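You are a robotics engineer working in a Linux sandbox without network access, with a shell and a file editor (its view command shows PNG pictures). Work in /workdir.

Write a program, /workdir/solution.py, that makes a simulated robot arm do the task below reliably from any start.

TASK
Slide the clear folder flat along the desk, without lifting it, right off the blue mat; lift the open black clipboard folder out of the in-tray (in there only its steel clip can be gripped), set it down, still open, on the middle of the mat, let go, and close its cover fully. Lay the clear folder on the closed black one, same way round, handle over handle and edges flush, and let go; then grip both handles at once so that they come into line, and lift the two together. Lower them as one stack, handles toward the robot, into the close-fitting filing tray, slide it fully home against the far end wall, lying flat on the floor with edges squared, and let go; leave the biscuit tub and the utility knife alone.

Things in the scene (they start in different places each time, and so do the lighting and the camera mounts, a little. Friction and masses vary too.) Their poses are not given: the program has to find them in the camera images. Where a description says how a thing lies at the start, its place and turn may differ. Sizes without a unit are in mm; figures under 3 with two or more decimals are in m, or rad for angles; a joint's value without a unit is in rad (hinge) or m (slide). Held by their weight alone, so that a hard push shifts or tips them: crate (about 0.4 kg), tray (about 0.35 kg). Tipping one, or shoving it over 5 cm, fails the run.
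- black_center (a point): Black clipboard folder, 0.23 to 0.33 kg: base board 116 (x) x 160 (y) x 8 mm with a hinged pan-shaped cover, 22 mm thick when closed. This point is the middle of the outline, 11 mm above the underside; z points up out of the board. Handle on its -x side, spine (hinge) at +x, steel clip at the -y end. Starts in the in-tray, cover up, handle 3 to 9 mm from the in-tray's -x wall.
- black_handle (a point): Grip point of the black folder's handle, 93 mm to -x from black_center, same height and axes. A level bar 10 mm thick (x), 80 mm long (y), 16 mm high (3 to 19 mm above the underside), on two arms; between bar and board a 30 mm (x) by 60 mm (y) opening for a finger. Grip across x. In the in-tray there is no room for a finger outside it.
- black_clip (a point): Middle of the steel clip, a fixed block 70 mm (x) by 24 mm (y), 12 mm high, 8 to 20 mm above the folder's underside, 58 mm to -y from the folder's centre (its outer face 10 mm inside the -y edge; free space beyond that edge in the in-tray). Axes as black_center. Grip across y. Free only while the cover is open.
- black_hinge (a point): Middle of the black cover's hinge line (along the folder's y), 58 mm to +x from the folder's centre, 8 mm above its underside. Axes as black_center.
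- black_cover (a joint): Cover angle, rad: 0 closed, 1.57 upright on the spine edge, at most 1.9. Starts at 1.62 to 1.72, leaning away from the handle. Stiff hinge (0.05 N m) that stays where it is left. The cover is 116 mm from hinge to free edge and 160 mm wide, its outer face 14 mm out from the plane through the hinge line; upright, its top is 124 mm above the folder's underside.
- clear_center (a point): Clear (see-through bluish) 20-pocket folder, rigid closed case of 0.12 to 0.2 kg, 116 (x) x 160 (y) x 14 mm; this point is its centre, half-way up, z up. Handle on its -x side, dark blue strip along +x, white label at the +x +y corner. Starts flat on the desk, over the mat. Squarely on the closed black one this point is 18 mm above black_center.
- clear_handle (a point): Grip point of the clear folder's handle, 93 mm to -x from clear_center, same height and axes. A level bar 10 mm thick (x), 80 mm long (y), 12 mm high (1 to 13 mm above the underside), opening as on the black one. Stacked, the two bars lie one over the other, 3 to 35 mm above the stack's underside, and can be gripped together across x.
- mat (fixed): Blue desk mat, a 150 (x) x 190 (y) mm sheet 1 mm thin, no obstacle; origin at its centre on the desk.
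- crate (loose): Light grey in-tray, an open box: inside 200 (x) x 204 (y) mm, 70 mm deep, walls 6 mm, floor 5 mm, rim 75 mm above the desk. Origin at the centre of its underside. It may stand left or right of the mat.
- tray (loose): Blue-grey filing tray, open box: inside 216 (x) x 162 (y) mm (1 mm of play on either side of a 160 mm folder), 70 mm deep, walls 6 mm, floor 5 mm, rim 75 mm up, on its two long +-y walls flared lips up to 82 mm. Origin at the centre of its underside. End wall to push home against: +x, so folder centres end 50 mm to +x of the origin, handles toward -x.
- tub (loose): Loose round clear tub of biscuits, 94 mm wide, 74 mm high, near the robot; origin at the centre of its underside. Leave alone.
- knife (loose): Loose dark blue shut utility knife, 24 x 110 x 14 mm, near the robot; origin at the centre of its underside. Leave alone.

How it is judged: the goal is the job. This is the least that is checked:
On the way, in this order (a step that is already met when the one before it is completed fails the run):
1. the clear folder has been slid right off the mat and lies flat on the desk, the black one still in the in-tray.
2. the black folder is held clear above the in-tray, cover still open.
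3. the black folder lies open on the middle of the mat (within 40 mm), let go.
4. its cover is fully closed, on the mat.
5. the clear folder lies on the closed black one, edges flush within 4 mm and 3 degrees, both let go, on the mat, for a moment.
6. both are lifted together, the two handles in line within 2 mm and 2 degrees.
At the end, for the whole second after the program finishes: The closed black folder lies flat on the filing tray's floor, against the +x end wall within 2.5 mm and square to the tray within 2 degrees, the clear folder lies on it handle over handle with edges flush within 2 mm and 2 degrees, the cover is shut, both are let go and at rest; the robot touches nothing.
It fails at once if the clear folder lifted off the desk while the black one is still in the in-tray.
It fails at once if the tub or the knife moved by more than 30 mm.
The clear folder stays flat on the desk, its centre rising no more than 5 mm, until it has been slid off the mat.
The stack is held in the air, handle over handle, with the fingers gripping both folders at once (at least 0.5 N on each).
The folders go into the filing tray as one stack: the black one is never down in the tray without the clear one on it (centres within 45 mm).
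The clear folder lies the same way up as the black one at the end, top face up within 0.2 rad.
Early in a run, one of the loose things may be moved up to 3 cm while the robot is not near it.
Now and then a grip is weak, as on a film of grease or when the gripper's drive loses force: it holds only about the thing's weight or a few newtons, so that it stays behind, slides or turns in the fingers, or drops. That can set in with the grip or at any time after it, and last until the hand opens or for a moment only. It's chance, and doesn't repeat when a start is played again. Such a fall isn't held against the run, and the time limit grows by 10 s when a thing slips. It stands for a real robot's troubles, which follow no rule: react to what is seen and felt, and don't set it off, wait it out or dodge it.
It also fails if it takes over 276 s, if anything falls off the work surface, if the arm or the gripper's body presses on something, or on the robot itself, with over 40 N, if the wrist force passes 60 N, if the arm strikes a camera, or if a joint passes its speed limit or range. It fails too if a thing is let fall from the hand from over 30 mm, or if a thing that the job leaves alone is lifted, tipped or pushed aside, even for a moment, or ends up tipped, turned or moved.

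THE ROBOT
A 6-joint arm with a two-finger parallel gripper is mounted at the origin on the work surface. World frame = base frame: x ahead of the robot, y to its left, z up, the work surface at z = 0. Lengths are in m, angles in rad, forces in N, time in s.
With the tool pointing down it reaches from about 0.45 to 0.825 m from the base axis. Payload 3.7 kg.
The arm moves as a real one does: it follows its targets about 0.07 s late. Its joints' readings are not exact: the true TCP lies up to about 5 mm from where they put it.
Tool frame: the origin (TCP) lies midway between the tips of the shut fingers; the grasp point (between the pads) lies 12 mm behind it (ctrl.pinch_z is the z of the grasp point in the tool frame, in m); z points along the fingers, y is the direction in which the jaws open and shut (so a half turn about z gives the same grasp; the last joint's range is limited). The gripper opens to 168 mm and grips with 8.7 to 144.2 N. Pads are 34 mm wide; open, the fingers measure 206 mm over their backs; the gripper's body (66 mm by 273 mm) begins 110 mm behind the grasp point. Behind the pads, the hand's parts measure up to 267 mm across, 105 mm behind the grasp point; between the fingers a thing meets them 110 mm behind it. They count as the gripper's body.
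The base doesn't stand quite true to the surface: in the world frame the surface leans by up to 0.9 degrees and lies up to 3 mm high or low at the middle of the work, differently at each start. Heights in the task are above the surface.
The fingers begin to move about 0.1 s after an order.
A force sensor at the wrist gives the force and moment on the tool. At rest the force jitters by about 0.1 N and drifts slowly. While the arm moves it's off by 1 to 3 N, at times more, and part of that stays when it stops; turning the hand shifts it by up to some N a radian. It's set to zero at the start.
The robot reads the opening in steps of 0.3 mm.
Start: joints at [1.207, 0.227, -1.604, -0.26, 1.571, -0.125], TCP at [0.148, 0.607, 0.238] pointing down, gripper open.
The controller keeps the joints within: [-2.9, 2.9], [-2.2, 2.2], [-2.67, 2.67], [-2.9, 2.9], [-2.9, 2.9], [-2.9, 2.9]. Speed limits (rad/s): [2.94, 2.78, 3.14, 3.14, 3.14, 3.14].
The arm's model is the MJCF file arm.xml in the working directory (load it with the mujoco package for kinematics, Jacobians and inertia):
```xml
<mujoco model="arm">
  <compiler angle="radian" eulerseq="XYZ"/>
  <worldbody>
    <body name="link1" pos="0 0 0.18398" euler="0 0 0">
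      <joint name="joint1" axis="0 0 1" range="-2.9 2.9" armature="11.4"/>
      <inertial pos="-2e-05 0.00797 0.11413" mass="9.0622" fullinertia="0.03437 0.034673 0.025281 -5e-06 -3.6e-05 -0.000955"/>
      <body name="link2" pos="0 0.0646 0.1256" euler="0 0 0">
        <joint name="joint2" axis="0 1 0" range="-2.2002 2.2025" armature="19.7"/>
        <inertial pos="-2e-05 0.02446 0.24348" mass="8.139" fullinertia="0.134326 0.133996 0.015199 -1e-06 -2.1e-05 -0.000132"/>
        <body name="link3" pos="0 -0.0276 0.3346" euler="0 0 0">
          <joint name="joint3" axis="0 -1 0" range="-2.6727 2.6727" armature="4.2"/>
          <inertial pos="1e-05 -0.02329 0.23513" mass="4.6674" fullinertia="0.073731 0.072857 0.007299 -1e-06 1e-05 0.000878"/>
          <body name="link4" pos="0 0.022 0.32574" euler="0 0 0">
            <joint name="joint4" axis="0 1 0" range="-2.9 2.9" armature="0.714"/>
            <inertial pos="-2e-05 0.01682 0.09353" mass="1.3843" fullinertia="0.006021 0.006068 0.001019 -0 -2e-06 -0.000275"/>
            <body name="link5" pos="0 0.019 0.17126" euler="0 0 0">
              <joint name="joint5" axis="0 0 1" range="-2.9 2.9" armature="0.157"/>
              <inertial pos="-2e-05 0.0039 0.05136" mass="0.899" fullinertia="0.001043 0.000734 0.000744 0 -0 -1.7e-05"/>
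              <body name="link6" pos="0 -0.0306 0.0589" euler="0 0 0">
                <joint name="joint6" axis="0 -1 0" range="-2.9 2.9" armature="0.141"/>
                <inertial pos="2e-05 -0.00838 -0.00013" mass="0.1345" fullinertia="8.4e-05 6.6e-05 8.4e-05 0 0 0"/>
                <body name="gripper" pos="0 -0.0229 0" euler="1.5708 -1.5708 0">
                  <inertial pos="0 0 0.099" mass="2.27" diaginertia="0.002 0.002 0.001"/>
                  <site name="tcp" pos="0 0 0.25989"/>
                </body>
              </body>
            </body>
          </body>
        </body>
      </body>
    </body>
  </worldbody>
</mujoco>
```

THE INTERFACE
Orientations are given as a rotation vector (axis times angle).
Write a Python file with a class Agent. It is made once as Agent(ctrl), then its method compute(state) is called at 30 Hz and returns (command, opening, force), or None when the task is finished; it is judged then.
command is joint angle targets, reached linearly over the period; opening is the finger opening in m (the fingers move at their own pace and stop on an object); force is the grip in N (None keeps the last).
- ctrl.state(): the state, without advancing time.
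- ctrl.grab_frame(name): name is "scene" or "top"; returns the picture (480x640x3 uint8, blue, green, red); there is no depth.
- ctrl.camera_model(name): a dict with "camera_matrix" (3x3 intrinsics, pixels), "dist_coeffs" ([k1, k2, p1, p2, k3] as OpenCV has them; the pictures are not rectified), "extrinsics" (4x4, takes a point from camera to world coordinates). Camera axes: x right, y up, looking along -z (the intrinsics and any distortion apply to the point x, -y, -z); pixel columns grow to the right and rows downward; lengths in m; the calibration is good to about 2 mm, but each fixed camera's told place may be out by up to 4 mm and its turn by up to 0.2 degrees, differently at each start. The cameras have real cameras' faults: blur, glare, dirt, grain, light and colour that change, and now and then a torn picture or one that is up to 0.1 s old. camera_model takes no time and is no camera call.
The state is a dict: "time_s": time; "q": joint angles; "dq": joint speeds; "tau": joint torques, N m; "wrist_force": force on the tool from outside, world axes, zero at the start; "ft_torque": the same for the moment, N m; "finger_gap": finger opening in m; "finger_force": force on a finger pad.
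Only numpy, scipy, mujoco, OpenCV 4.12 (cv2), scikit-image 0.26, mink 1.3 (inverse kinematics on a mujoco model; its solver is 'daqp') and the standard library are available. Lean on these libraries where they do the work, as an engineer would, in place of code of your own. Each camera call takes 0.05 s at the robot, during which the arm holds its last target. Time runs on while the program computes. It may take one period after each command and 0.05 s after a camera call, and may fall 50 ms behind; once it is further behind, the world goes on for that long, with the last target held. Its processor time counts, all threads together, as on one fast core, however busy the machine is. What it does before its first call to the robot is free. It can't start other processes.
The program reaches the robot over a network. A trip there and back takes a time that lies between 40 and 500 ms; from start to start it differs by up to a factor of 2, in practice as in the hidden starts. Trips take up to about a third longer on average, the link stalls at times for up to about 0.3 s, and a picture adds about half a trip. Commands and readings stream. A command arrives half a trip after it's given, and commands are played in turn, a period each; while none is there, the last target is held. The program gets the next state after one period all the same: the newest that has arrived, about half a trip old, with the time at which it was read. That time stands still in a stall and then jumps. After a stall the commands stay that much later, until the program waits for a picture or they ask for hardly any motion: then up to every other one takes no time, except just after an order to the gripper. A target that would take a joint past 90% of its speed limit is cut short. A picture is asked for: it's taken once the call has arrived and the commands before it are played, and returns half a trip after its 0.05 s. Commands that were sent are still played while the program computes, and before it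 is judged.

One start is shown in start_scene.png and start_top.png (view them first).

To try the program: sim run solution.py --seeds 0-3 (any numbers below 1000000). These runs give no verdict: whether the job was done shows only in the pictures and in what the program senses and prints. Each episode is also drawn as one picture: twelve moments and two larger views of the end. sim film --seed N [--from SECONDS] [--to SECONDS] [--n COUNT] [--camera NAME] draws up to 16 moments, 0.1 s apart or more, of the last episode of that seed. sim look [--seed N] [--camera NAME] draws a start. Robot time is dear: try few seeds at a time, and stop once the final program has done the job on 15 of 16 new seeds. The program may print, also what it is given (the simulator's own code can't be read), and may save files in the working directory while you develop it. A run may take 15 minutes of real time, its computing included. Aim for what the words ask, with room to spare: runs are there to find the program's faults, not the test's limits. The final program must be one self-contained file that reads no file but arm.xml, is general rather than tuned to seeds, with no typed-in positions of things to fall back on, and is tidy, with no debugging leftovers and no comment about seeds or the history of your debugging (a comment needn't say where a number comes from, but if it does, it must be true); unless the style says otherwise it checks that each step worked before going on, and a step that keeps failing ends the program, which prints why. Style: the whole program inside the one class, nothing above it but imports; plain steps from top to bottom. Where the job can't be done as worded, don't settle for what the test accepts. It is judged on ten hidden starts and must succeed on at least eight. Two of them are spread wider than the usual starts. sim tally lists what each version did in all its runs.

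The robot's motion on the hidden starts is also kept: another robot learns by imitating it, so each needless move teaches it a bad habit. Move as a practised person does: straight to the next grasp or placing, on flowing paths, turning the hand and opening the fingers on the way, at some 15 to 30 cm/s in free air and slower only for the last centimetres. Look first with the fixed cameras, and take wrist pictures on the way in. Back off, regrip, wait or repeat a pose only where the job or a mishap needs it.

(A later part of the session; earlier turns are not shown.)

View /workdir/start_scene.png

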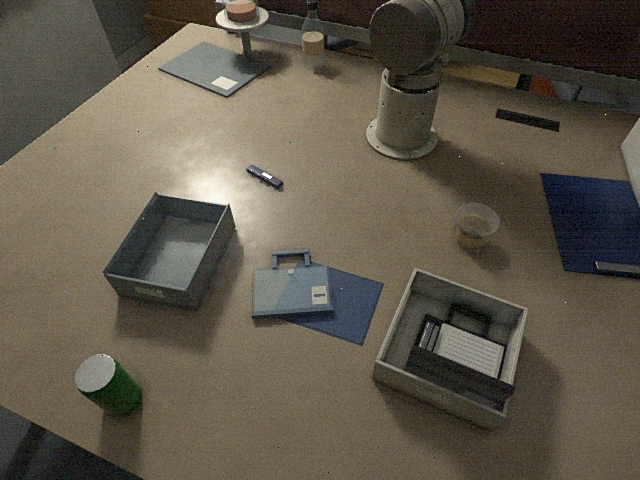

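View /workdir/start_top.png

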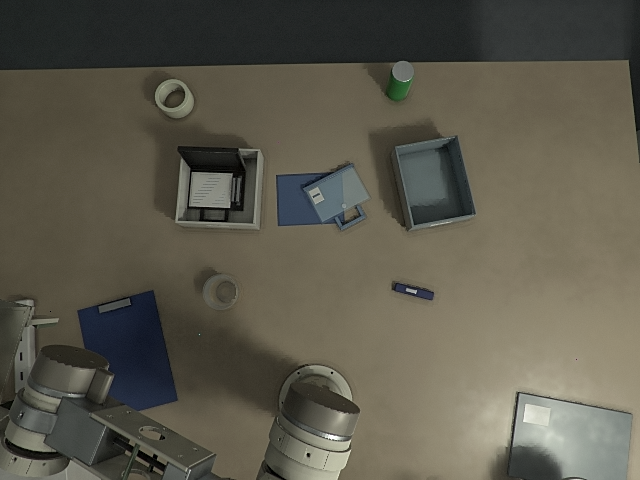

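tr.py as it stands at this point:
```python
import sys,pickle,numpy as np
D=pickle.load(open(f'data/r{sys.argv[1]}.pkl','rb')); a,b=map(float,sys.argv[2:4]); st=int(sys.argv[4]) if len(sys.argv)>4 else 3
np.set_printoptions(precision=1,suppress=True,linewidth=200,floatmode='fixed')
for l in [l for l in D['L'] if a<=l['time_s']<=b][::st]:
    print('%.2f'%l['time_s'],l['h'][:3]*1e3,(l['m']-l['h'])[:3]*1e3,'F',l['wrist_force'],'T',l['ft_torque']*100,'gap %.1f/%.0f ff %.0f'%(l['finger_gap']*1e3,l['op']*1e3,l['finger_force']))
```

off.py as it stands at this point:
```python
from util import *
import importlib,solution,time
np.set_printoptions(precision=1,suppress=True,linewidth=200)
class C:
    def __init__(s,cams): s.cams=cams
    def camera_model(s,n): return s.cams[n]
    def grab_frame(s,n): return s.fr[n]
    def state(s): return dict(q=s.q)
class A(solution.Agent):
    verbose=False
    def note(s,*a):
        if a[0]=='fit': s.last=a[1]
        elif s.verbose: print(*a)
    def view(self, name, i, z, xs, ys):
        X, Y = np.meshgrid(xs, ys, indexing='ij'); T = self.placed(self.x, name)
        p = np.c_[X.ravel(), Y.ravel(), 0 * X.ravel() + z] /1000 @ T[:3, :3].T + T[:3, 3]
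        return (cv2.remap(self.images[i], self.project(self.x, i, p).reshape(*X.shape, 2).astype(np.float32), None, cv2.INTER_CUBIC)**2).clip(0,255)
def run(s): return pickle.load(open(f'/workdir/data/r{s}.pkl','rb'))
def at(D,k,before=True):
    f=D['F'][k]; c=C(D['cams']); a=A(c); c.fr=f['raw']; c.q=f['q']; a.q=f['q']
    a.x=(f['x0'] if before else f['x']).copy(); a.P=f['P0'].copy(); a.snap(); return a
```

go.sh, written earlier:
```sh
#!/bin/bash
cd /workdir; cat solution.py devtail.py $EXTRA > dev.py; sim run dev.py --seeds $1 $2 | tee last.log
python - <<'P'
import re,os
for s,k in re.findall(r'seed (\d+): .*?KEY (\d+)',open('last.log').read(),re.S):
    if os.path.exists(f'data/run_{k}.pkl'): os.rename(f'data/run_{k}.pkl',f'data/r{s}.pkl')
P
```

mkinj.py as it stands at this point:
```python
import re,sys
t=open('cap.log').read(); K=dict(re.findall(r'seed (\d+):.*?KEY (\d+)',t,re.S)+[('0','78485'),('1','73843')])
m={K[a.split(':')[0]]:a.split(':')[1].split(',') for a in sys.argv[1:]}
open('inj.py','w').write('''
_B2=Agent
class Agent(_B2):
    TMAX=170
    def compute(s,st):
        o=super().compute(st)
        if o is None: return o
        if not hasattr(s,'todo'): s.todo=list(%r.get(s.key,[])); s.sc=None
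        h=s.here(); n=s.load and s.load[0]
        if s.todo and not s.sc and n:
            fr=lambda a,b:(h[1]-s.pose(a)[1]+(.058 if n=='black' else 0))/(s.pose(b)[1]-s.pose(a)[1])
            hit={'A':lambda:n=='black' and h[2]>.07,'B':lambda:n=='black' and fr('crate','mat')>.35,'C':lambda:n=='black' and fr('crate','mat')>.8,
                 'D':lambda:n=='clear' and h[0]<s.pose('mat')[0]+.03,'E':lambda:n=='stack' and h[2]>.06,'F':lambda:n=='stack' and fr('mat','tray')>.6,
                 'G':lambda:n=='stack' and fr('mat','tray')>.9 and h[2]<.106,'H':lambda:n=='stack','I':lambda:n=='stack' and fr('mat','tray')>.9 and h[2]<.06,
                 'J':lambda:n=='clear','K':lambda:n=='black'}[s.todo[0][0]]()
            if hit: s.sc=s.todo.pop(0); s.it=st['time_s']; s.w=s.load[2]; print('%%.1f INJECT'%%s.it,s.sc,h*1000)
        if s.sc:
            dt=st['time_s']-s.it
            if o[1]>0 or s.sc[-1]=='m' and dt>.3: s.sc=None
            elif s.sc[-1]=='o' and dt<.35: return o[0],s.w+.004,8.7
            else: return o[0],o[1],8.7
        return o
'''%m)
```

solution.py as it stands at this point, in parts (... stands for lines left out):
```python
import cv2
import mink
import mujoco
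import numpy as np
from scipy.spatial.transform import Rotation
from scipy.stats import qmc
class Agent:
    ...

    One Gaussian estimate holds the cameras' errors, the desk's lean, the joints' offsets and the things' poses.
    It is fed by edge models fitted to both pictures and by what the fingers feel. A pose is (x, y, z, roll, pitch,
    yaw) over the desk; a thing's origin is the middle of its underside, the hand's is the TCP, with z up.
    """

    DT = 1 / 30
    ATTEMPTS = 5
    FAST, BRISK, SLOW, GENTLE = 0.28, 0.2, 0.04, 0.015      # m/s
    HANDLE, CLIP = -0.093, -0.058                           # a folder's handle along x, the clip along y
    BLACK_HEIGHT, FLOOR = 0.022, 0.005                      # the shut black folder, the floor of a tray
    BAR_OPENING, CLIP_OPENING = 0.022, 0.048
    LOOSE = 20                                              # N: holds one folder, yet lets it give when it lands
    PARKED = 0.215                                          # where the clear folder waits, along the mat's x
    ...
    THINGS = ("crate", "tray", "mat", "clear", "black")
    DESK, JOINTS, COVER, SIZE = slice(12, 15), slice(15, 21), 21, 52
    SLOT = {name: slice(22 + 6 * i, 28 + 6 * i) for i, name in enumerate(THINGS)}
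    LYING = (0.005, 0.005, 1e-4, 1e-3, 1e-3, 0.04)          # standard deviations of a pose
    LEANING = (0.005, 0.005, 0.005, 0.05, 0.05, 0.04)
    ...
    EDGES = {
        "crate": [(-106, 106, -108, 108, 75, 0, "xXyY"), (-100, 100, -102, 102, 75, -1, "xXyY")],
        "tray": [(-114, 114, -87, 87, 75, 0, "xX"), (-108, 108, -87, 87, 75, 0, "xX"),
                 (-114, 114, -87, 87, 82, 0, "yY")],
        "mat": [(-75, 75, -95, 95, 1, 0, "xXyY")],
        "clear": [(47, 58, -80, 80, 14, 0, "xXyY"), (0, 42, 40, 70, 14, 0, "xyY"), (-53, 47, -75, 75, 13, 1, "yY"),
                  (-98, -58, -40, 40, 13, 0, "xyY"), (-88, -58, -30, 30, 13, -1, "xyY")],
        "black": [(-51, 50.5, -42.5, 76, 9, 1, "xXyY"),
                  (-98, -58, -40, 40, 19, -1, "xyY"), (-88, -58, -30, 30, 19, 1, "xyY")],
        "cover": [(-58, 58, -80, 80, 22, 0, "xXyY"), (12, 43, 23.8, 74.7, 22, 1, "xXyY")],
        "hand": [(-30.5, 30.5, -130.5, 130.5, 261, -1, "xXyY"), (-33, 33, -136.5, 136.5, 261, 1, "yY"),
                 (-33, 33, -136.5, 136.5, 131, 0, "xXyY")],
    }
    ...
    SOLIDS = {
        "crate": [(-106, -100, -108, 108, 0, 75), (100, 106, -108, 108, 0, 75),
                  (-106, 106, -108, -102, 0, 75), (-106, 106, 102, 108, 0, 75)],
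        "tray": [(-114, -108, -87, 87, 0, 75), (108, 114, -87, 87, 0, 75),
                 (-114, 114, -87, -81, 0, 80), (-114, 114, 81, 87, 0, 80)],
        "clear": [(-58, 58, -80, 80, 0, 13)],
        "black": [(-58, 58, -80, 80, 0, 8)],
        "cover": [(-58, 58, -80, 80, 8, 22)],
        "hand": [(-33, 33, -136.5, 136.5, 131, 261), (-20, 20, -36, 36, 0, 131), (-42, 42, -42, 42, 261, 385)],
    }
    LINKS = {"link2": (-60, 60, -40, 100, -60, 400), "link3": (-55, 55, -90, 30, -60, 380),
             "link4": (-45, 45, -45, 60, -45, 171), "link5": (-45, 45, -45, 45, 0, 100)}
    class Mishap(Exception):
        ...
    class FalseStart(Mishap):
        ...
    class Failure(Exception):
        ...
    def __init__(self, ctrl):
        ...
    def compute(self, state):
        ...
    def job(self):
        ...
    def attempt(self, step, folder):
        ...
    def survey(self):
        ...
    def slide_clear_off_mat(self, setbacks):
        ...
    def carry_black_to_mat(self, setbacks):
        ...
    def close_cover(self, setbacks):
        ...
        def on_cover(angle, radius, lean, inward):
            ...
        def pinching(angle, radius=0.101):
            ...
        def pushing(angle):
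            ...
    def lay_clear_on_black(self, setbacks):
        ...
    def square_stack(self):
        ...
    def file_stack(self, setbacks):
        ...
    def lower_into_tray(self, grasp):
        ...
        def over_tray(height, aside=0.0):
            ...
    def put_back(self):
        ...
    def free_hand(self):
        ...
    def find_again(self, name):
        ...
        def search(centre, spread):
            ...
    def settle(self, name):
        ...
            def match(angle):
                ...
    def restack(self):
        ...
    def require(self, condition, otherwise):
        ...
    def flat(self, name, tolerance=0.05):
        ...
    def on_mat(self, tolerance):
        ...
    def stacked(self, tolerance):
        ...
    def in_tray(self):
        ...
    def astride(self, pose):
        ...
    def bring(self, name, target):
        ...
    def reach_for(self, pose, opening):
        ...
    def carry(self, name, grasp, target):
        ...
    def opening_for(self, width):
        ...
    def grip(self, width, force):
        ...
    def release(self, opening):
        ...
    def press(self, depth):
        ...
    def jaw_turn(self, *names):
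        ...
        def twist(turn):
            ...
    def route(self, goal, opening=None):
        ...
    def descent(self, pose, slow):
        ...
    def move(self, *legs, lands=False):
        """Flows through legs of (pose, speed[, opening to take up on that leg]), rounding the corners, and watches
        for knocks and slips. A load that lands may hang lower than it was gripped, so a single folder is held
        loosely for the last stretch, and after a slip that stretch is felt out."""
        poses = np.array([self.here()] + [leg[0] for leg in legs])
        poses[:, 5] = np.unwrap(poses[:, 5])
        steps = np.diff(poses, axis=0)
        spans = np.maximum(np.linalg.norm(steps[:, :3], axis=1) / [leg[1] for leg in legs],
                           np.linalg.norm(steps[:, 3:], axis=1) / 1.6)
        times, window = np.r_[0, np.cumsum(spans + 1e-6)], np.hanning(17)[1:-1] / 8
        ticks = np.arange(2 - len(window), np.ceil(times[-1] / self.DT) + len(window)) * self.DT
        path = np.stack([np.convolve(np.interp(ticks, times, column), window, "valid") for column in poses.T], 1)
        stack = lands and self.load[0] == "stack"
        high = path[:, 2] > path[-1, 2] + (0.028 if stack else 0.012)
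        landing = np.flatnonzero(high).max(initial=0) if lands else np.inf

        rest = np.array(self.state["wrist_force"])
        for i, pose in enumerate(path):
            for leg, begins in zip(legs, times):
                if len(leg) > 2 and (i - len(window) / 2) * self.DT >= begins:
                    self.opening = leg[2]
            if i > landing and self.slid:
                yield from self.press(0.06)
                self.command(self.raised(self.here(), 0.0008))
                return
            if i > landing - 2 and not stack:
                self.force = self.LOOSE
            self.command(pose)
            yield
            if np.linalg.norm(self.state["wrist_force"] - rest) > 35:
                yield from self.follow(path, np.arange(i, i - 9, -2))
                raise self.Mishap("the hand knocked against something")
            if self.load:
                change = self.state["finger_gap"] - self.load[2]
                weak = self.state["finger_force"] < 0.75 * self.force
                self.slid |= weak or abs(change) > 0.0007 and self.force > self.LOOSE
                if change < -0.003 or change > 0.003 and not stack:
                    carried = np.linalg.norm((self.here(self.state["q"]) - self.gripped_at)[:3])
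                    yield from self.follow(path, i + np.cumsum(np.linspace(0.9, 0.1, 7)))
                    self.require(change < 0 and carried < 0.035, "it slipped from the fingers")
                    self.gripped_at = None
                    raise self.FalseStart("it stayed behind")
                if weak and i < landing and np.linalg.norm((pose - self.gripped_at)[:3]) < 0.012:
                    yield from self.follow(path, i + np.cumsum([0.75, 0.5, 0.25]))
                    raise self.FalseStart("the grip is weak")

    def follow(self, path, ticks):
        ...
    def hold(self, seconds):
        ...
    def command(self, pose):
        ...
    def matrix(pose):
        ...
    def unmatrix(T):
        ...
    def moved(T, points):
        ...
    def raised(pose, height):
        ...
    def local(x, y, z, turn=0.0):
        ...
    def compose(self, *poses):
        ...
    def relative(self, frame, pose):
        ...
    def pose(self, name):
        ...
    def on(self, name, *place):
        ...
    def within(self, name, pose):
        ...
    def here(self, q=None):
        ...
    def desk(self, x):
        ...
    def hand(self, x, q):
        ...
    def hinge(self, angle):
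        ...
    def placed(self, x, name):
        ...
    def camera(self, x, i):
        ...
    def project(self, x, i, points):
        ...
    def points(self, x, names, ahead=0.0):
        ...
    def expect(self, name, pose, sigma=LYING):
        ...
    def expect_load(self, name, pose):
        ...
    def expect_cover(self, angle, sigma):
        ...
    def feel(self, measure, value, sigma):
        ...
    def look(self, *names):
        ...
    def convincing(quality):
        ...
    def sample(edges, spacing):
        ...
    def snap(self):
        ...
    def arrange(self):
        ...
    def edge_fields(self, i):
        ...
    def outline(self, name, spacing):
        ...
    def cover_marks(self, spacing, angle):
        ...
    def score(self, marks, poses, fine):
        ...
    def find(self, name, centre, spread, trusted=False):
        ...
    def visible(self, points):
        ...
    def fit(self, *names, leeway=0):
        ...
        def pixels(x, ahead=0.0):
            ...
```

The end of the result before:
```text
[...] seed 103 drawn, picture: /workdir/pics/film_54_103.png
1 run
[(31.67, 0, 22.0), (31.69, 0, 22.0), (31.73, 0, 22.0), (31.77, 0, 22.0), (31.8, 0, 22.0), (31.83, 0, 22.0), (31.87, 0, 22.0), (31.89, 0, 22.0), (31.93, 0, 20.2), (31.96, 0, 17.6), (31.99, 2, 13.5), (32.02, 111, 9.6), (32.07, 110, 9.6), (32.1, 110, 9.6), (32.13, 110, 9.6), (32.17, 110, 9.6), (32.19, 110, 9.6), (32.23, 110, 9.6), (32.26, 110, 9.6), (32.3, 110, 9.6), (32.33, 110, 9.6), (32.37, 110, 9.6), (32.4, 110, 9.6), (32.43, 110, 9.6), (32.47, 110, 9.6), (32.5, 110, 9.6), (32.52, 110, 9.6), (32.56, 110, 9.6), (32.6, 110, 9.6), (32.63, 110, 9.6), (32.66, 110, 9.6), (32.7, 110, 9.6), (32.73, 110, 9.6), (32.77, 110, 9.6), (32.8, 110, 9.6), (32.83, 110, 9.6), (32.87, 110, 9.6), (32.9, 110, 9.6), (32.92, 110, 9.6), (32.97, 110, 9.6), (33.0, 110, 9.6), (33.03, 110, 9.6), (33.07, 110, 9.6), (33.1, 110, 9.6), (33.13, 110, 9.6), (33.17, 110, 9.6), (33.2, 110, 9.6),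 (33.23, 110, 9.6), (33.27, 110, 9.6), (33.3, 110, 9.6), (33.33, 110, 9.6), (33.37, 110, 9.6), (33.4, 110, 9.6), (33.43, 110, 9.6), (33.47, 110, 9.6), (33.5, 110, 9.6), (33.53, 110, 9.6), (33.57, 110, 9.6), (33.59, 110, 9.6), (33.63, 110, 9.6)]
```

```bash
cd /workdir && sed -i 's/ATTEMPTS = 5/ATTEMPTS = 6/' solution.py && python mkinj.py 16:Kg,Jg,Hg && python - <<'E'
s=open('/workdir/inj.py').read()
s=s.replace("        o=super().compute(st)\n","""        g=getattr(s,'sc',None) and s.sc[-1]=='g' and s.load
        low=g and s.here(st['q'])[2]-s.gripped_at[2]<(.026 if s.load[0]=='stack' else .008)
        if g and (low or st['finger_gap']>s.w): st=dict(st,finger_gap=s.w,finger_force=s.force)
        elif g: st=dict(st,finger_force=s.force)
        o=super().compute(st)
        if g and o and o[1]==0: return o[0],s.w+.003 if low else 0,o[2]
""",1)
open('/workdir/inj.py','w').write(s)
E
EXTRA=inj.py ./go.sh 16
```

```text
seed 16: ran (85.21 s, 4.52 s of it while the program computed)
  peaks (forces smoothed over 0.04 s; joint_speed as a share of its limit): {'wrist_N': 19.77, 'joint_speed': 0.59}
  printed:
    KEY 66019
    14.2 INJECT Kg [ 593.8 -301.    13.7   -0.1   -0.   -75.1]
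    carry black to mat: it slipped from the fingers
    40.8 INJECT Jg [ 684.5   32.4    3.     0.1    0.  1596. ]
    lay clear on black: it slipped from the fingers
    60.9 INJECT Hg [  465.1    24.6     6.     -0.     -0.1 -1546.2]
    file stack: it slipped from the fingers
    Done: the cameras put the stack within 0.0 mm of the tray's end wall.
seed 16 drawn, picture: /workdir/pics/film_55_16.png
1 run
```

```bash
cd /workdir && python tr.py 16 14.2 15.6 2 | cut -c1-60,100-; python tr.py 16 40.8 42 2| cut -c1-60,100-
```

```text
14.21 [ 593.8 -301.0   13.9] [-0.2  0.1 -0.7] F [-1.7  1.3 -0
14.28 [ 593.8 -301.0   15.1] [-0.3  0.1 -1.9] F [-1.8  1.4 -0
14.34 [ 593.8 -301.0   18.6] [-0.3  0.1 -5.3] F [-1.8  1.3 -0
14.41 [ 593.8 -301.0   25.3] [ -0.3   0.1 -11.9] F [-1.8  1.f 80
14.47 [ 593.8 -301.0   35.1] [ -0.5   0.3 -21.2] F [-1.8  1.f 80
14.53 [ 593.8 -301.0   47.2] [ -1.1   0.6 -31.8] F [-2.0  1.f 80
14.61 [ 593.8 -301.0   60.4] [ -2.1   1.2 -40.0] F [-2.3  1.f 80
14.68 [ 593.8 -301.0   73.7] [ -2.2   1.2 -44.4] F [-1.9  1.f 80
14.74 [ 593.8 -300.8   86.9] [ -1.6   0.6 -45.0] F [-1.4  1.f 80
14.81 [ 593.6 -299.3   99.2] [ -0.8  -1.5 -42.9] F [-1.7  1.f 80
14.88 [ 593.0 -294.8  109.5] [  0.3  -6.4 -38.5] F [-2.1  1.f 80
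14.94 [ 592.1 -286.5  116.5] [  1.6 -14.7 -31.4] F [-1.8  0.f 80
15.00 [ 591.0 -277.8  119.9] [  2.6 -22.9 -23.4] F [-1.6  0.f 80
15.07 [ 590.3 -271.5  121.4] [  3.0 -26.0 -12.2] F [-2.4 -0. ff 80
15.14 [ 590.0 -268.8  121.8] [  3.2 -22.5  -3.6] F [-2.2 -0. 80
15.21 [ 590.0 -268.8  121.8] [  2.7 -13.6   1.7] F [-2.2  1. 80
15.27 [ 590.0 -268.8  121.8] [ 1.8 -5.8  3.2] F [-2.3  3.8  
15.33 [ 590.0 -268.8  121.8] [1.1 0.2 2.8] F [-2.5  4.4  0.6
15.39 [ 590.0 -268.8  121.8] [0.7 1.7 1.7] F [-2.3  2.6  0.1
15.47 [ 590.0 -268.8  121.8] [-0.0  1.4 -0.3] F [-1.9  0.9  
15.53 [ 590.0 -268.8  121.8] [-0.6  0.9 -1.5] F [-2.0  0.9  
40.80 [684.5  32.4   3.0] [-0.2  0.2 -0.3] F [0.3 0.2 0.1] T
40.87 [684.5  32.4   3.2] [-0.2  0.2 -0.5] F [0.4 0.4 0.2] T
40.93 [684.5  32.4   4.4] [-0.2  0.2 -1.7] F [0.3 0.6 0.1] T
41.00 [683.8  32.3   7.7] [ 0.5  0.2 -5.0] F [ 0.3  0.0 -1.4
41.07 [681.0  32.2  13.5] [  3.4   0.2 -10.8] F [ 0.6 -0.0 -
41.12 [674.6  32.0  21.2] [  9.7   0.4 -18.4] F [ 0.7  0.0 -
41.20 [664.0  31.6  29.5] [ 19.9   0.8 -25.2] F [ 1.0 -0.1 -
41.26 [649.6  31.1  36.5] [ 33.0   1.3 -29.5] F [ 1.9  0.1 - 70
41.33 [632.7  30.5  41.3] [ 45.4   1.8 -27.6] F [ 1.9  0.2 - 70
41.40 [614.7  29.8  43.9] [ 55.9   2.2 -22.0] F [ 2.6 -0.1 - 70
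41.47 [596.2  29.2  45.0] [ 62.6   2.4 -14.3] F [2.3 0.5 0.3
41.53 [577.6  28.5  45.3] [66.5  2.5 -6.7] F [ 1.4 -0.0  1.6
41.60 [559.0  27.8  45.4] [68.3  2.5 -1.2] F [0.3 0.4 1.9] T
41.67 [541.3  27.2  45.5] [67.9  2.5  1.6] F [0.8 0.7 0.5] T
41.73 [528.2  26.7  45.5] [62.2  2.2  2.2] F [ 1.0 -0.0  0.7
41.79 [520.2  26.4  45.5] [53.5  2.0  1.8] F [-0.4 -0.5  0.1
41.86 [517.1  26.3  45.5] [37.5  1.4  1.1] F [-0.9 -0.3 -0.5
41.93 [517.1  26.3  45.5] [18.6  0.8  1.2] F [-2.0 -0.0  0.1
42.00 [517.1  26.3  45.5] [7.5 0.3 2.2] F [-2.2 -0.3  0.3] T
```

```bash
cd /workdir && python - <<'E'
import pickle,numpy as np
L=pickle.load(open('/workdir/data/r7.pkl','rb'))['L']
print([(round(l['time_s'],2),round(l['m'][2]*1e3),round(l['finger_gap']*1e3,1)) for l in L if 15<l['time_s']<15.25])
s=open('/workdir/inj.py').read()
s=s.replace("s.here(st['q'])[2]-s.gripped_at[2]<(.026 if s.load[0]=='stack' else .008)","s.here()[2]-s.gripped_at[2]<(.03 if s.load[0]=='stack' else .012)").replace("(low or st['finger_gap']>s.w)","(low or st['finger_gap']>s.w-.002)")
open('/workdir/inj.py','w').write(s)
E
EXTRA=inj.py ./go.sh 16
```

```text
[(15.01, 19, 23.6), (15.03, 21, 23.6), (15.07, 24, 23.6), (15.11, 30, 23.3), (15.12, 33, 23.3), (15.18, 43, 15.3), (15.21, 50, 7.5), (15.22, 52, 6.5), (15.22, 52, 6.5)]
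seed 16: ran (84.68 s, 4.44 s of it while the program computed)
  peaks (forces smoothed over 0.04 s; joint_speed as a share of its limit): {'wrist_N': 19.74, 'joint_speed': 0.59}
  printed:
    KEY 66019
    14.0 INJECT Kg [ 593.7 -300.9   13.7   -0.1   -0.   -74.7]
    carry black to mat: it slipped from the fingers
    40.7 INJECT Jg [  684.3    32.8     3.     -0.1    -0.  -1545.7]
    lay clear on black: it slipped from the fingers
    60.6 INJECT Hg [  461.4    24.5     6.     -0.     -0.  -1543.4]
    file stack: it slipped from the fingers
    Done: the cameras put the stack within 0.8 mm of the tray's end wall.
seed 16 drawn, picture: /workdir/pics/film_56_16.png
1 run
```

```bash
cd /workdir && python - <<'E'
import pickle,numpy as np
L=pickle.load(open('/workdir/data/r16.pkl','rb'))['L']
for a in (14.0,40.7,60.6):
    S=[l for l in L if a<l['time_s']<a+1]; print([(round(np.linalg.norm((l['m']-S[0]['m'])[:3])*1e3),round(l['finger_gap']*1e3,1)) for l in S[8:]])
E
```

```text
[(0, 23.6), (1, 23.6), (1, 23.6), (2, 23.6), (4, 23.6), (8, 23.6), (11, 23.6), (15, 23.6), (22, 23.6), (29, 23.6), (36, 19.2), (41, 15.8), (47, 12.2), (58, 4.9), (65, 2.6), (70, 1.6), (79, 0.5), (83, 0.5), (89, 0.5), (93, 0.5), (96, 0.5), (97, 0.5)]
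[(0, 9.3), (0, 9.3), (1, 9.3), (2, 9.3), (4, 9.3), (7, 9.3), (11, 9.3), (16, 9.3), (22, 9.3), (27, 9.3), (36, 4.9), (42, 2.8), (50, 1.6), (60, 0.5), (68, 0.5), (77, 0.5), (83, 0.5), (91, 0.5), (101, 0.5), (107, 0.5), (112, 0.5), (116, 0.5)]
[(0, 9.6), (0, 9.6), (1, 9.6), (1, 9.6), (2, 9.6), (4, 9.6), (7, 9.6), (11, 9.6), (16, 9.6), (22, 9.6), (27, 9.6), (37, 9.6), (44, 9.6), (56, 9.6), (65, 5.2), (75, 2.6), (84, 1.3), (94, 0.5), (103, 0.5), (112, 0.5), (121, 0.5), (129, 0.5)]
```

```bash
cd /workdir && sed -i 's/carried < 0.035/carried < 0.045/' solution.py && sed -i "s/, 'Hg'//" inj.py && EXTRA=inj.py ./go.sh 16
```

```text
seed 16: ran (50.02 s, 2.33 s of it while the program computed)
  peaks (forces smoothed over 0.04 s; joint_speed as a share of its limit): {'wrist_N': 20.25, 'joint_speed': 0.59}
  printed:
    KEY 66019
    14.3 INJECT Kg [ 593.8 -301.    13.7   -0.1   -0.   -75.4]
    carry black to mat: it stayed behind
    32.4 INJECT Jg [ 684.1   32.7    3.     0.1    0.  1594.3]
    lay clear on black: it stayed behind
    Done: the cameras put the stack within 0.5 mm of the tray's end wall.
seed 16 drawn, picture: /workdir/pics/film_57_16.png
1 run
```

```bash
cd /workdir && awk 'length>120' solution.py; md5sum solution.py; sim run solution.py --seeds 200-205
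```

```text
b048603b3da377309c7e69083289a89d  solution.py
seed 200: ran (40.92 s, 1.95 s of it while the program computed)
  peaks (forces smoothed over 0.04 s; joint_speed as a share of its limit): {'wrist_N': 18.23, 'joint_speed': 0.6}
  printed:
    Done: the cameras put the stack within 0.2 mm of the tray's end wall.
seed 201: ran (44.02 s, 1.96 s of it while the program computed)
  peaks (forces smoothed over 0.04 s; joint_speed as a share of its limit): {'wrist_N': 15.3, 'joint_speed': 0.64}
  printed:
    lay clear on black: the grip is weak
    Done: the cameras put the stack within 0.6 mm of the tray's end wall.
seed 202: ran (40.18 s, 2.04 s of it while the program computed)
  peaks (forces smoothed over 0.04 s; joint_speed as a share of its limit): {'wrist_N': 16.75, 'joint_speed': 0.61}
  printed:
    Done: the cameras put the stack within 0.3 mm of the tray's end wall.
seed 203: ran (43.7 s, 2.03 s of it while the program computed)
  peaks (forces smoothed over 0.04 s; joint_speed as a share of its limit): {'wrist_N': 15.75, 'joint_speed': 0.6}
  printed:
    Done: the cameras put the stack within 0.0 mm of the tray's end wall.
seed 204: ran (40.23 s, 2.02 s of it while the program computed)
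  peaks (forces smoothed over 0.04 s; joint_speed as a share of its limit): {'wrist_N': 17.42, 'joint_speed': 0.63}
  printed:
    Done: the cameras put the stack within 0.3 mm of the tray's end wall.
seed 205: ran (43.98 s, 2.26 s of it while the program computed)
  peaks (forces smoothed over 0.04 s; joint_speed as a share of its limit): {'wrist_N': 17.0, 'joint_speed': 0.61}
  printed:
    file stack: the grip is weak
    Done: the cameras put the stack within 0.2 mm of the tray's end wall.
seed 200 drawn, picture: /workdir/pics/film_63_200.png
seed 201 drawn, picture: /workdir/pics/film_63_201.png
seed 202 drawn, picture: /workdir/pics/film_63_202.png
seed 203 drawn, picture: /workdir/pics/film_63_203.png
seed 204 drawn, picture: /workdir/pics/film_63_204.png
seed 205 drawn, picture: /workdir/pics/film_63_205.png
6 run
```

```bash
cd /workdir && python - <<'E'
import cv2,numpy as np
o=[cv2.imread(f'pics/film_63_{s}.png')[675:,600:] for s in range(200,206)]
cv2.imwrite('z.png',np.vstack([np.hstack(o[:3]),np.hstack(o[3:])]))
E
sim film --seed 202 --from 16 --to 40 --n 16 --camera scene
```

View /workdir/z.png

```text
picture: /workdir/pics/part_6_202.png
```

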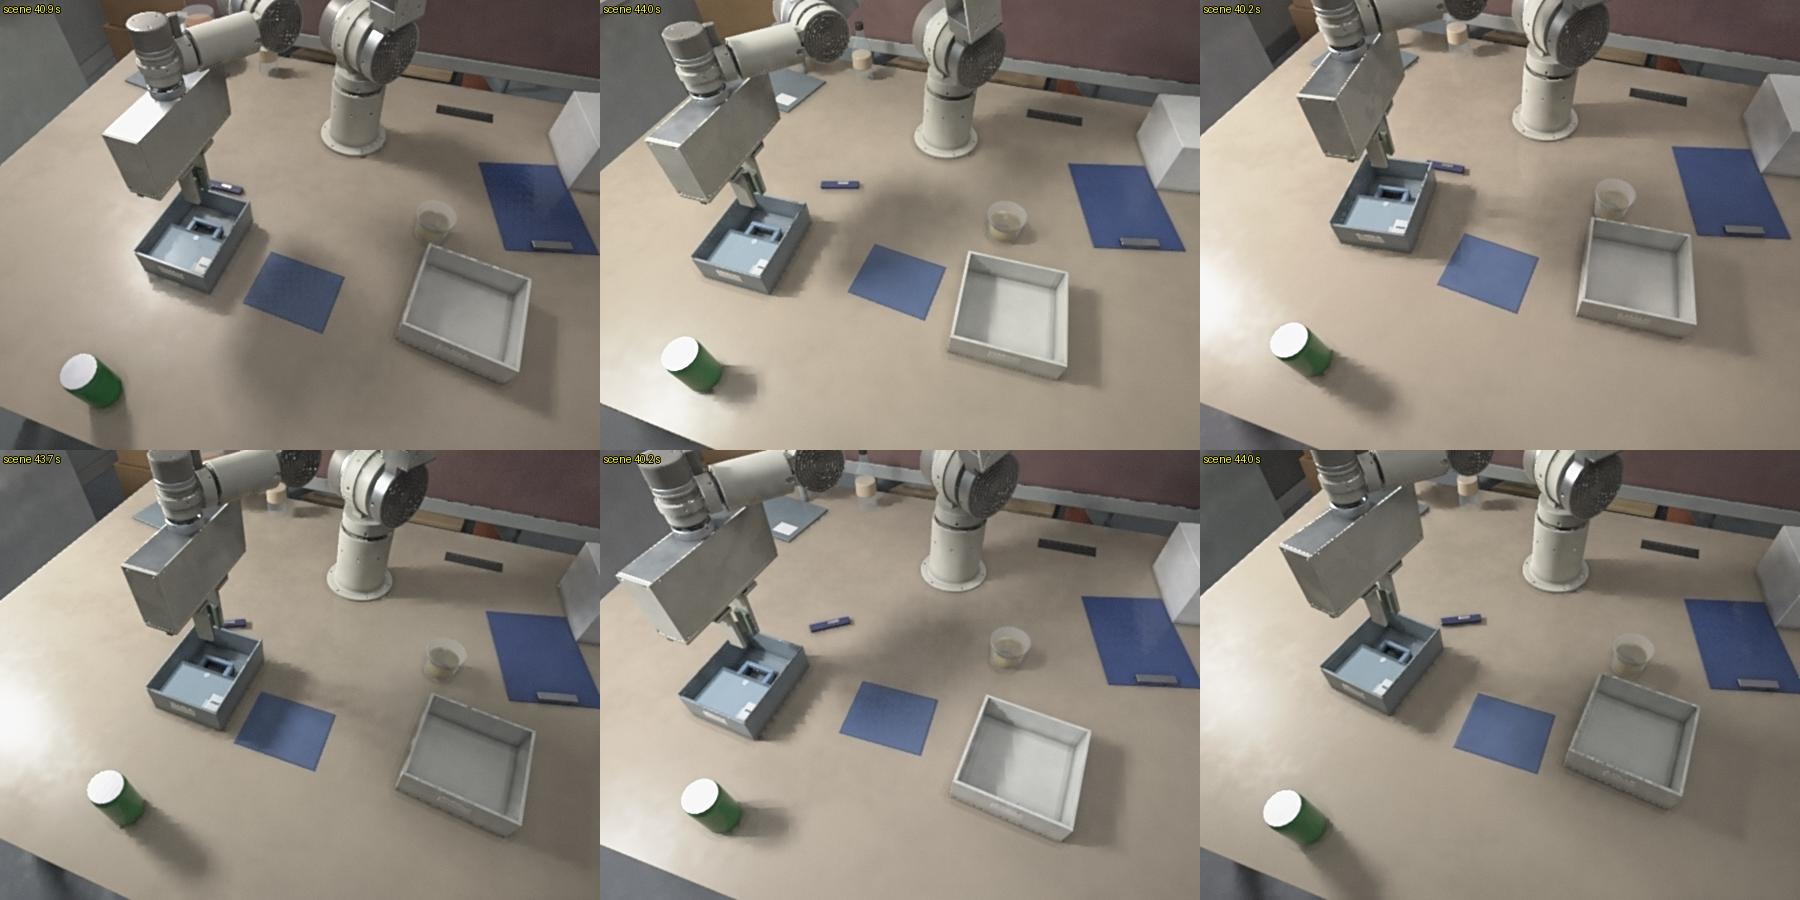

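```bash
cd /workdir && sim run solution.py --seeds 206-210
```

```text
seed 206: ran (40.88 s, 2.01 s of it while the program computed)
  peaks (forces smoothed over 0.04 s; joint_speed as a share of its limit): {'wrist_N': 17.59, 'joint_speed': 0.64}
  printed:
    Done: the cameras put the stack within 4.0 mm of the tray's end wall.
seed 207: ran (41.0 s, 2.33 s of it while the program computed)
  peaks (forces smoothed over 0.04 s; joint_speed as a share of its limit): {'wrist_N': 11.68, 'joint_speed': 0.6}
  printed:
    Done: the cameras put the stack within 0.1 mm of the tray's end wall.
seed 208: ran (42.88 s, 2.43 s of it while the program computed)
  peaks (forces smoothed over 0.04 s; joint_speed as a share of its limit): {'wrist_N': 17.05, 'joint_speed': 0.62}
  printed:
    lay clear on black: the grip is weak
    Done: the cameras put the stack within 0.5 mm of the tray's end wall.
seed 209: ran (41.43 s, 1.87 s of it while the program computed)
  peaks (forces smoothed over 0.04 s; joint_speed as a share of its limit): {'wrist_N': 20.31, 'joint_speed': 0.6}
  printed:
    Done: the cameras put the stack within 0.9 mm of the tray's end wall.
seed 210: ran (43.65 s, 2.05 s of it while the program computed)
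  peaks (forces smoothed over 0.04 s; joint_speed as a share of its limit): {'wrist_N': 13.18, 'joint_speed': 0.59}
  printed:
    lay clear on black: the grip is weak
    Done: the cameras put the stack within 0.2 mm of the tray's end wall.
seed 206 drawn, picture: /workdir/pics/film_68_206.png
seed 207 drawn, picture: /workdir/pics/film_68_207.png
seed 208 drawn, picture: /workdir/pics/film_68_208.png
seed 209 drawn, picture: /workdir/pics/film_68_209.png
seed 210 drawn, picture: /workdir/pics/film_68_210.png
5 run
```

View /workdir/pics/film_68_206.png

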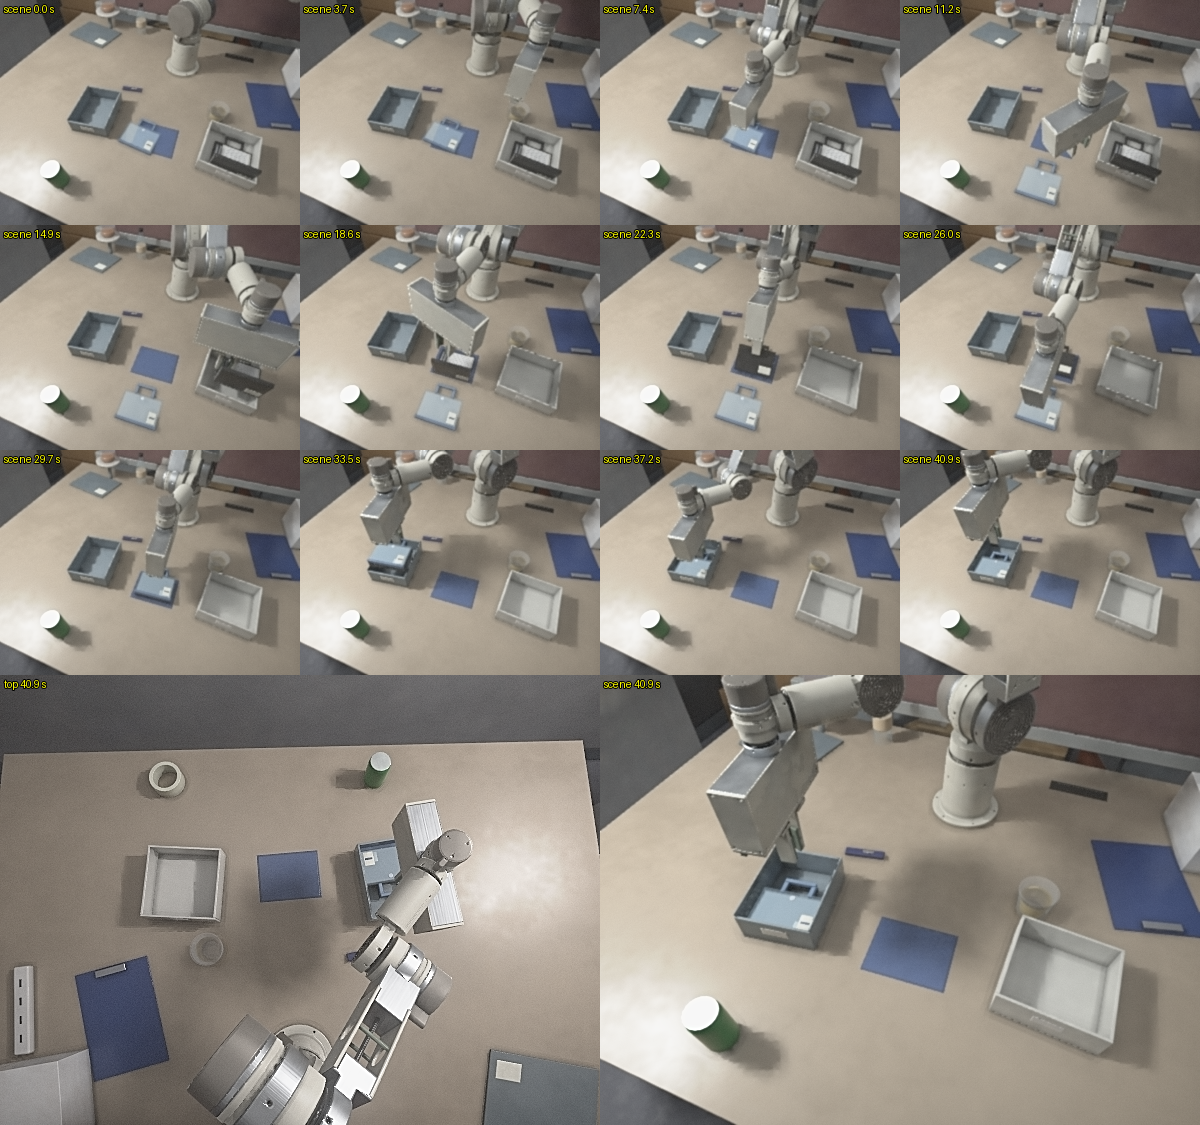

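```bash
cd /workdir && cat >> devtail.py <<'E'
    def fit(s,*names,**k):
        x0,P0=s.x.copy(),s.P.copy(); q=super().fit(*names,**k)
        s.F.append(dict(t=s.state['time_s'],raw=dict(s.raw),q=s.q_seen,x=s.x.copy(),x0=x0,P0=P0,names=names,quality=q))
        return q
E
./go.sh 206; cat > t12.py <<'E'
from off import *
import sys
S=solution.Agent.SLOT
for s in map(int,sys.argv[1:]):
    D=run(s); a=A(C(D['cams'])); ref=None; print(s,end=': ')
    for k,f in enumerate(D['F']):
        if 'tray' in f['names'] and f['t']>7:
            a.x=f['x']; p=a.pose('tray'); 
            if ref is not None: print('#%d %.0fs'%(k,f['t']),(a.relative(ref,p)*1000)[[0,1,5]],end=' | ')
            else: ref=p
    print('end',(a.within('tray',a.pose('clear'))*1000)[:2])
E
python t12.py 206 0 1 2 3 4 5 6 8 9 11 13
```

```text
seed 206: ran (40.91 s, 2.02 s of it while the program computed)
  peaks (forces smoothed over 0.04 s; joint_speed as a share of its limit): {'wrist_N': 15.52, 'joint_speed': 0.64}
  printed:
    KEY 30738
    Done: the cameras put the stack within 3.8 mm of the tray's end wall.
seed 206 drawn, picture: /workdir/pics/film_69_206.png
1 run
206: #11 30s [-0.1  0.3 -0.8] | #13 34s [-0.4  1.1 -5.8] | #15 39s [ 0.3 -0.7 -4.3] | end [53.8  0.3]
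0: #5 30s [-0.5 -0.3  0.4] | #6 34s [-0.7 -2.5 -4.5] | #7 40s [ 0.5 -5.1 -8.8] | end [53.4  0.1]
1: #5 32s [-0.1  0.2 -2.7] | #6 36s [ 0.2 -0.  -2. ] | #7 42s [ 3.4  4.2 -2.1] | end [50.2 -3.1]
2: #5 31s [-0.3  0.1  0. ] | #6 35s [-0.8  0.1 -2.2] | #7 41s [ 16.3  -4.4 -19.7] | end [35.6  0. ]
3: #11 31s [-0.2  0.3 -0.3] | #13 36s [0.2 0.4 1.1] | #15 41s [ 4.5  0.7 -0.1] | end [50.1 -0.3]
4: #11 30s [ 0.1 -0.3 -0. ] | #13 35s [-0.3  0.  -2.1] | #15 40s [ 3.  -0.3 -4.7] | end [49.8 -0.9]
5: #5 32s [-0.1 -2.7 -0.7] | #6 36s [ 0.2 -0.2 -0.3] | #7 42s [ 3.9  1.3 -2.8] | end [50.1 -1.1]
6: #5 31s [-1.   0.6 -1. ] | #6 35s [-1.6 -1.5 12.1] | #7 41s [ 2.9 -3.8 12.5] | end [50.4  1.1]
8: #5 32s [-0.8  0.3 -0.5] | #6 37s [-1.4  0.6 -2.5] | #7 42s [ 1.8  0.7 -4.8] | end [50.  -1.6]
9: #7 21s [ 0.1 -0.4  1.3] | #19 42s [-0.  -1.9  2.6] | #21 46s [-0.  -0.5  0.1] | #23 52s [ 3.3 -0.4 -0.7] | end [50.1 -2.2]
11: #11 31s [0.1 0.2 0.6] | #13 35s [ 0.   0.1 -0.6] | #15 41s [ 3.5  0.2 -1.4] | end [50.1 -1. ]
13: #7 20s [0.2 0.2 0.3] | #23 48s [0.1 0.7 3. ] | #25 52s [ 0.2  0.5 -0.3] | #27 61s [0.3 0.3 0.6] | #34 72s [3.8 1.7 6.4] | end [49.4 -1.8]
```

```bash
cd /workdir && cat > t13.py <<'E'
from off import *
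D=run(206); rows=[]
ref=at(D,11,False)
for k in (11,15):
    a=at(D,k,False); x=a.x.copy(); row=[]
    print(k,D['F'][k]['quality'],(ref.within('tray',D['F'][k]['x0'][28:34])*1000))
    a.x[28:34]=ref.pose('tray')
    for i in range(2):
        im=a.view('tray',i,75,np.arange(135,-135,-.5),np.arange(110,-110,-.5)).astype(np.uint8)
        for xx in (114,108,-108,-114): cv2.line(im,(0,int((135-xx)*2)),(25,int((135-xx)*2)),(0,0,255),1); cv2.line(im,(210,int((135-xx)*2)),(225,int((135-xx)*2)),(0,0,255),1)
        row.append(im)
    rows+=row
    for dx in (0,.003,.006):
        a=at(D,k); a.expect('tray',ref.on('tray',dx,0,0)); q=a.fit('clear','tray'); print('  ',dx,q,ref.within('tray',a.pose('tray'))*1000, a.score(a.outline('tray',.012),ref.on('tray',dx,0,0)[None],True))
cv2.imwrite('z.png',np.hstack(rows))
E
python t13.py
```

View /workdir/z.png

```text
11 {'clear': np.float64(0.9042553191489362), 'tray': np.float64(0.9042553191489362)} [ 1.6  0.3  0.   0.3 -0.1 -3.3]
   0 {'clear': np.float64(0.9042553191489362), 'tray': np.float64(0.9042553191489362)} [-0.1 -0.  -0.  -0.3  0.1  0.1] [0.8]
   0.003 {'clear': np.float64(0.9042553191489362), 'tray': np.float64(0.8085106382978723)} [ 5.6 -0.1 -0.  -0.3  0.   0.8] [0.8]
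   0.006 {'clear': np.float64(0.9042553191489362), 'tray': np.float64(0.8351063829787234)} [ 5.7 -0.1 -0.  -0.2  0.   0.4] [0.8]
15 {'clear': np.float64(0.7027027027027027), 'tray': np.float64(0.8362068965517241)} [ 2.7 -0.5 -0.  -0.   0.  -3.9]
   0 {'clear': np.float64(0.7205882352941176), 'tray': np.float64(0.853448275862069)} [ 0.4 -1.1 -0.  -0.2  0.1 -3.3] [0.4]
   0.003 {'clear': np.float64(0.6753246753246753), 'tray': np.float64(0.8275862068965517)} [ 0.4 -1.1 -0.  -0.2  0.1 -3.4] [0.5]
   0.006 {'clear': np.float64(0.6753246753246753), 'tray': np.float64(0.7796610169491526)} [ 6.4 -1.1 -0.  -0.2  0.1 -3.4] [0.4]
```

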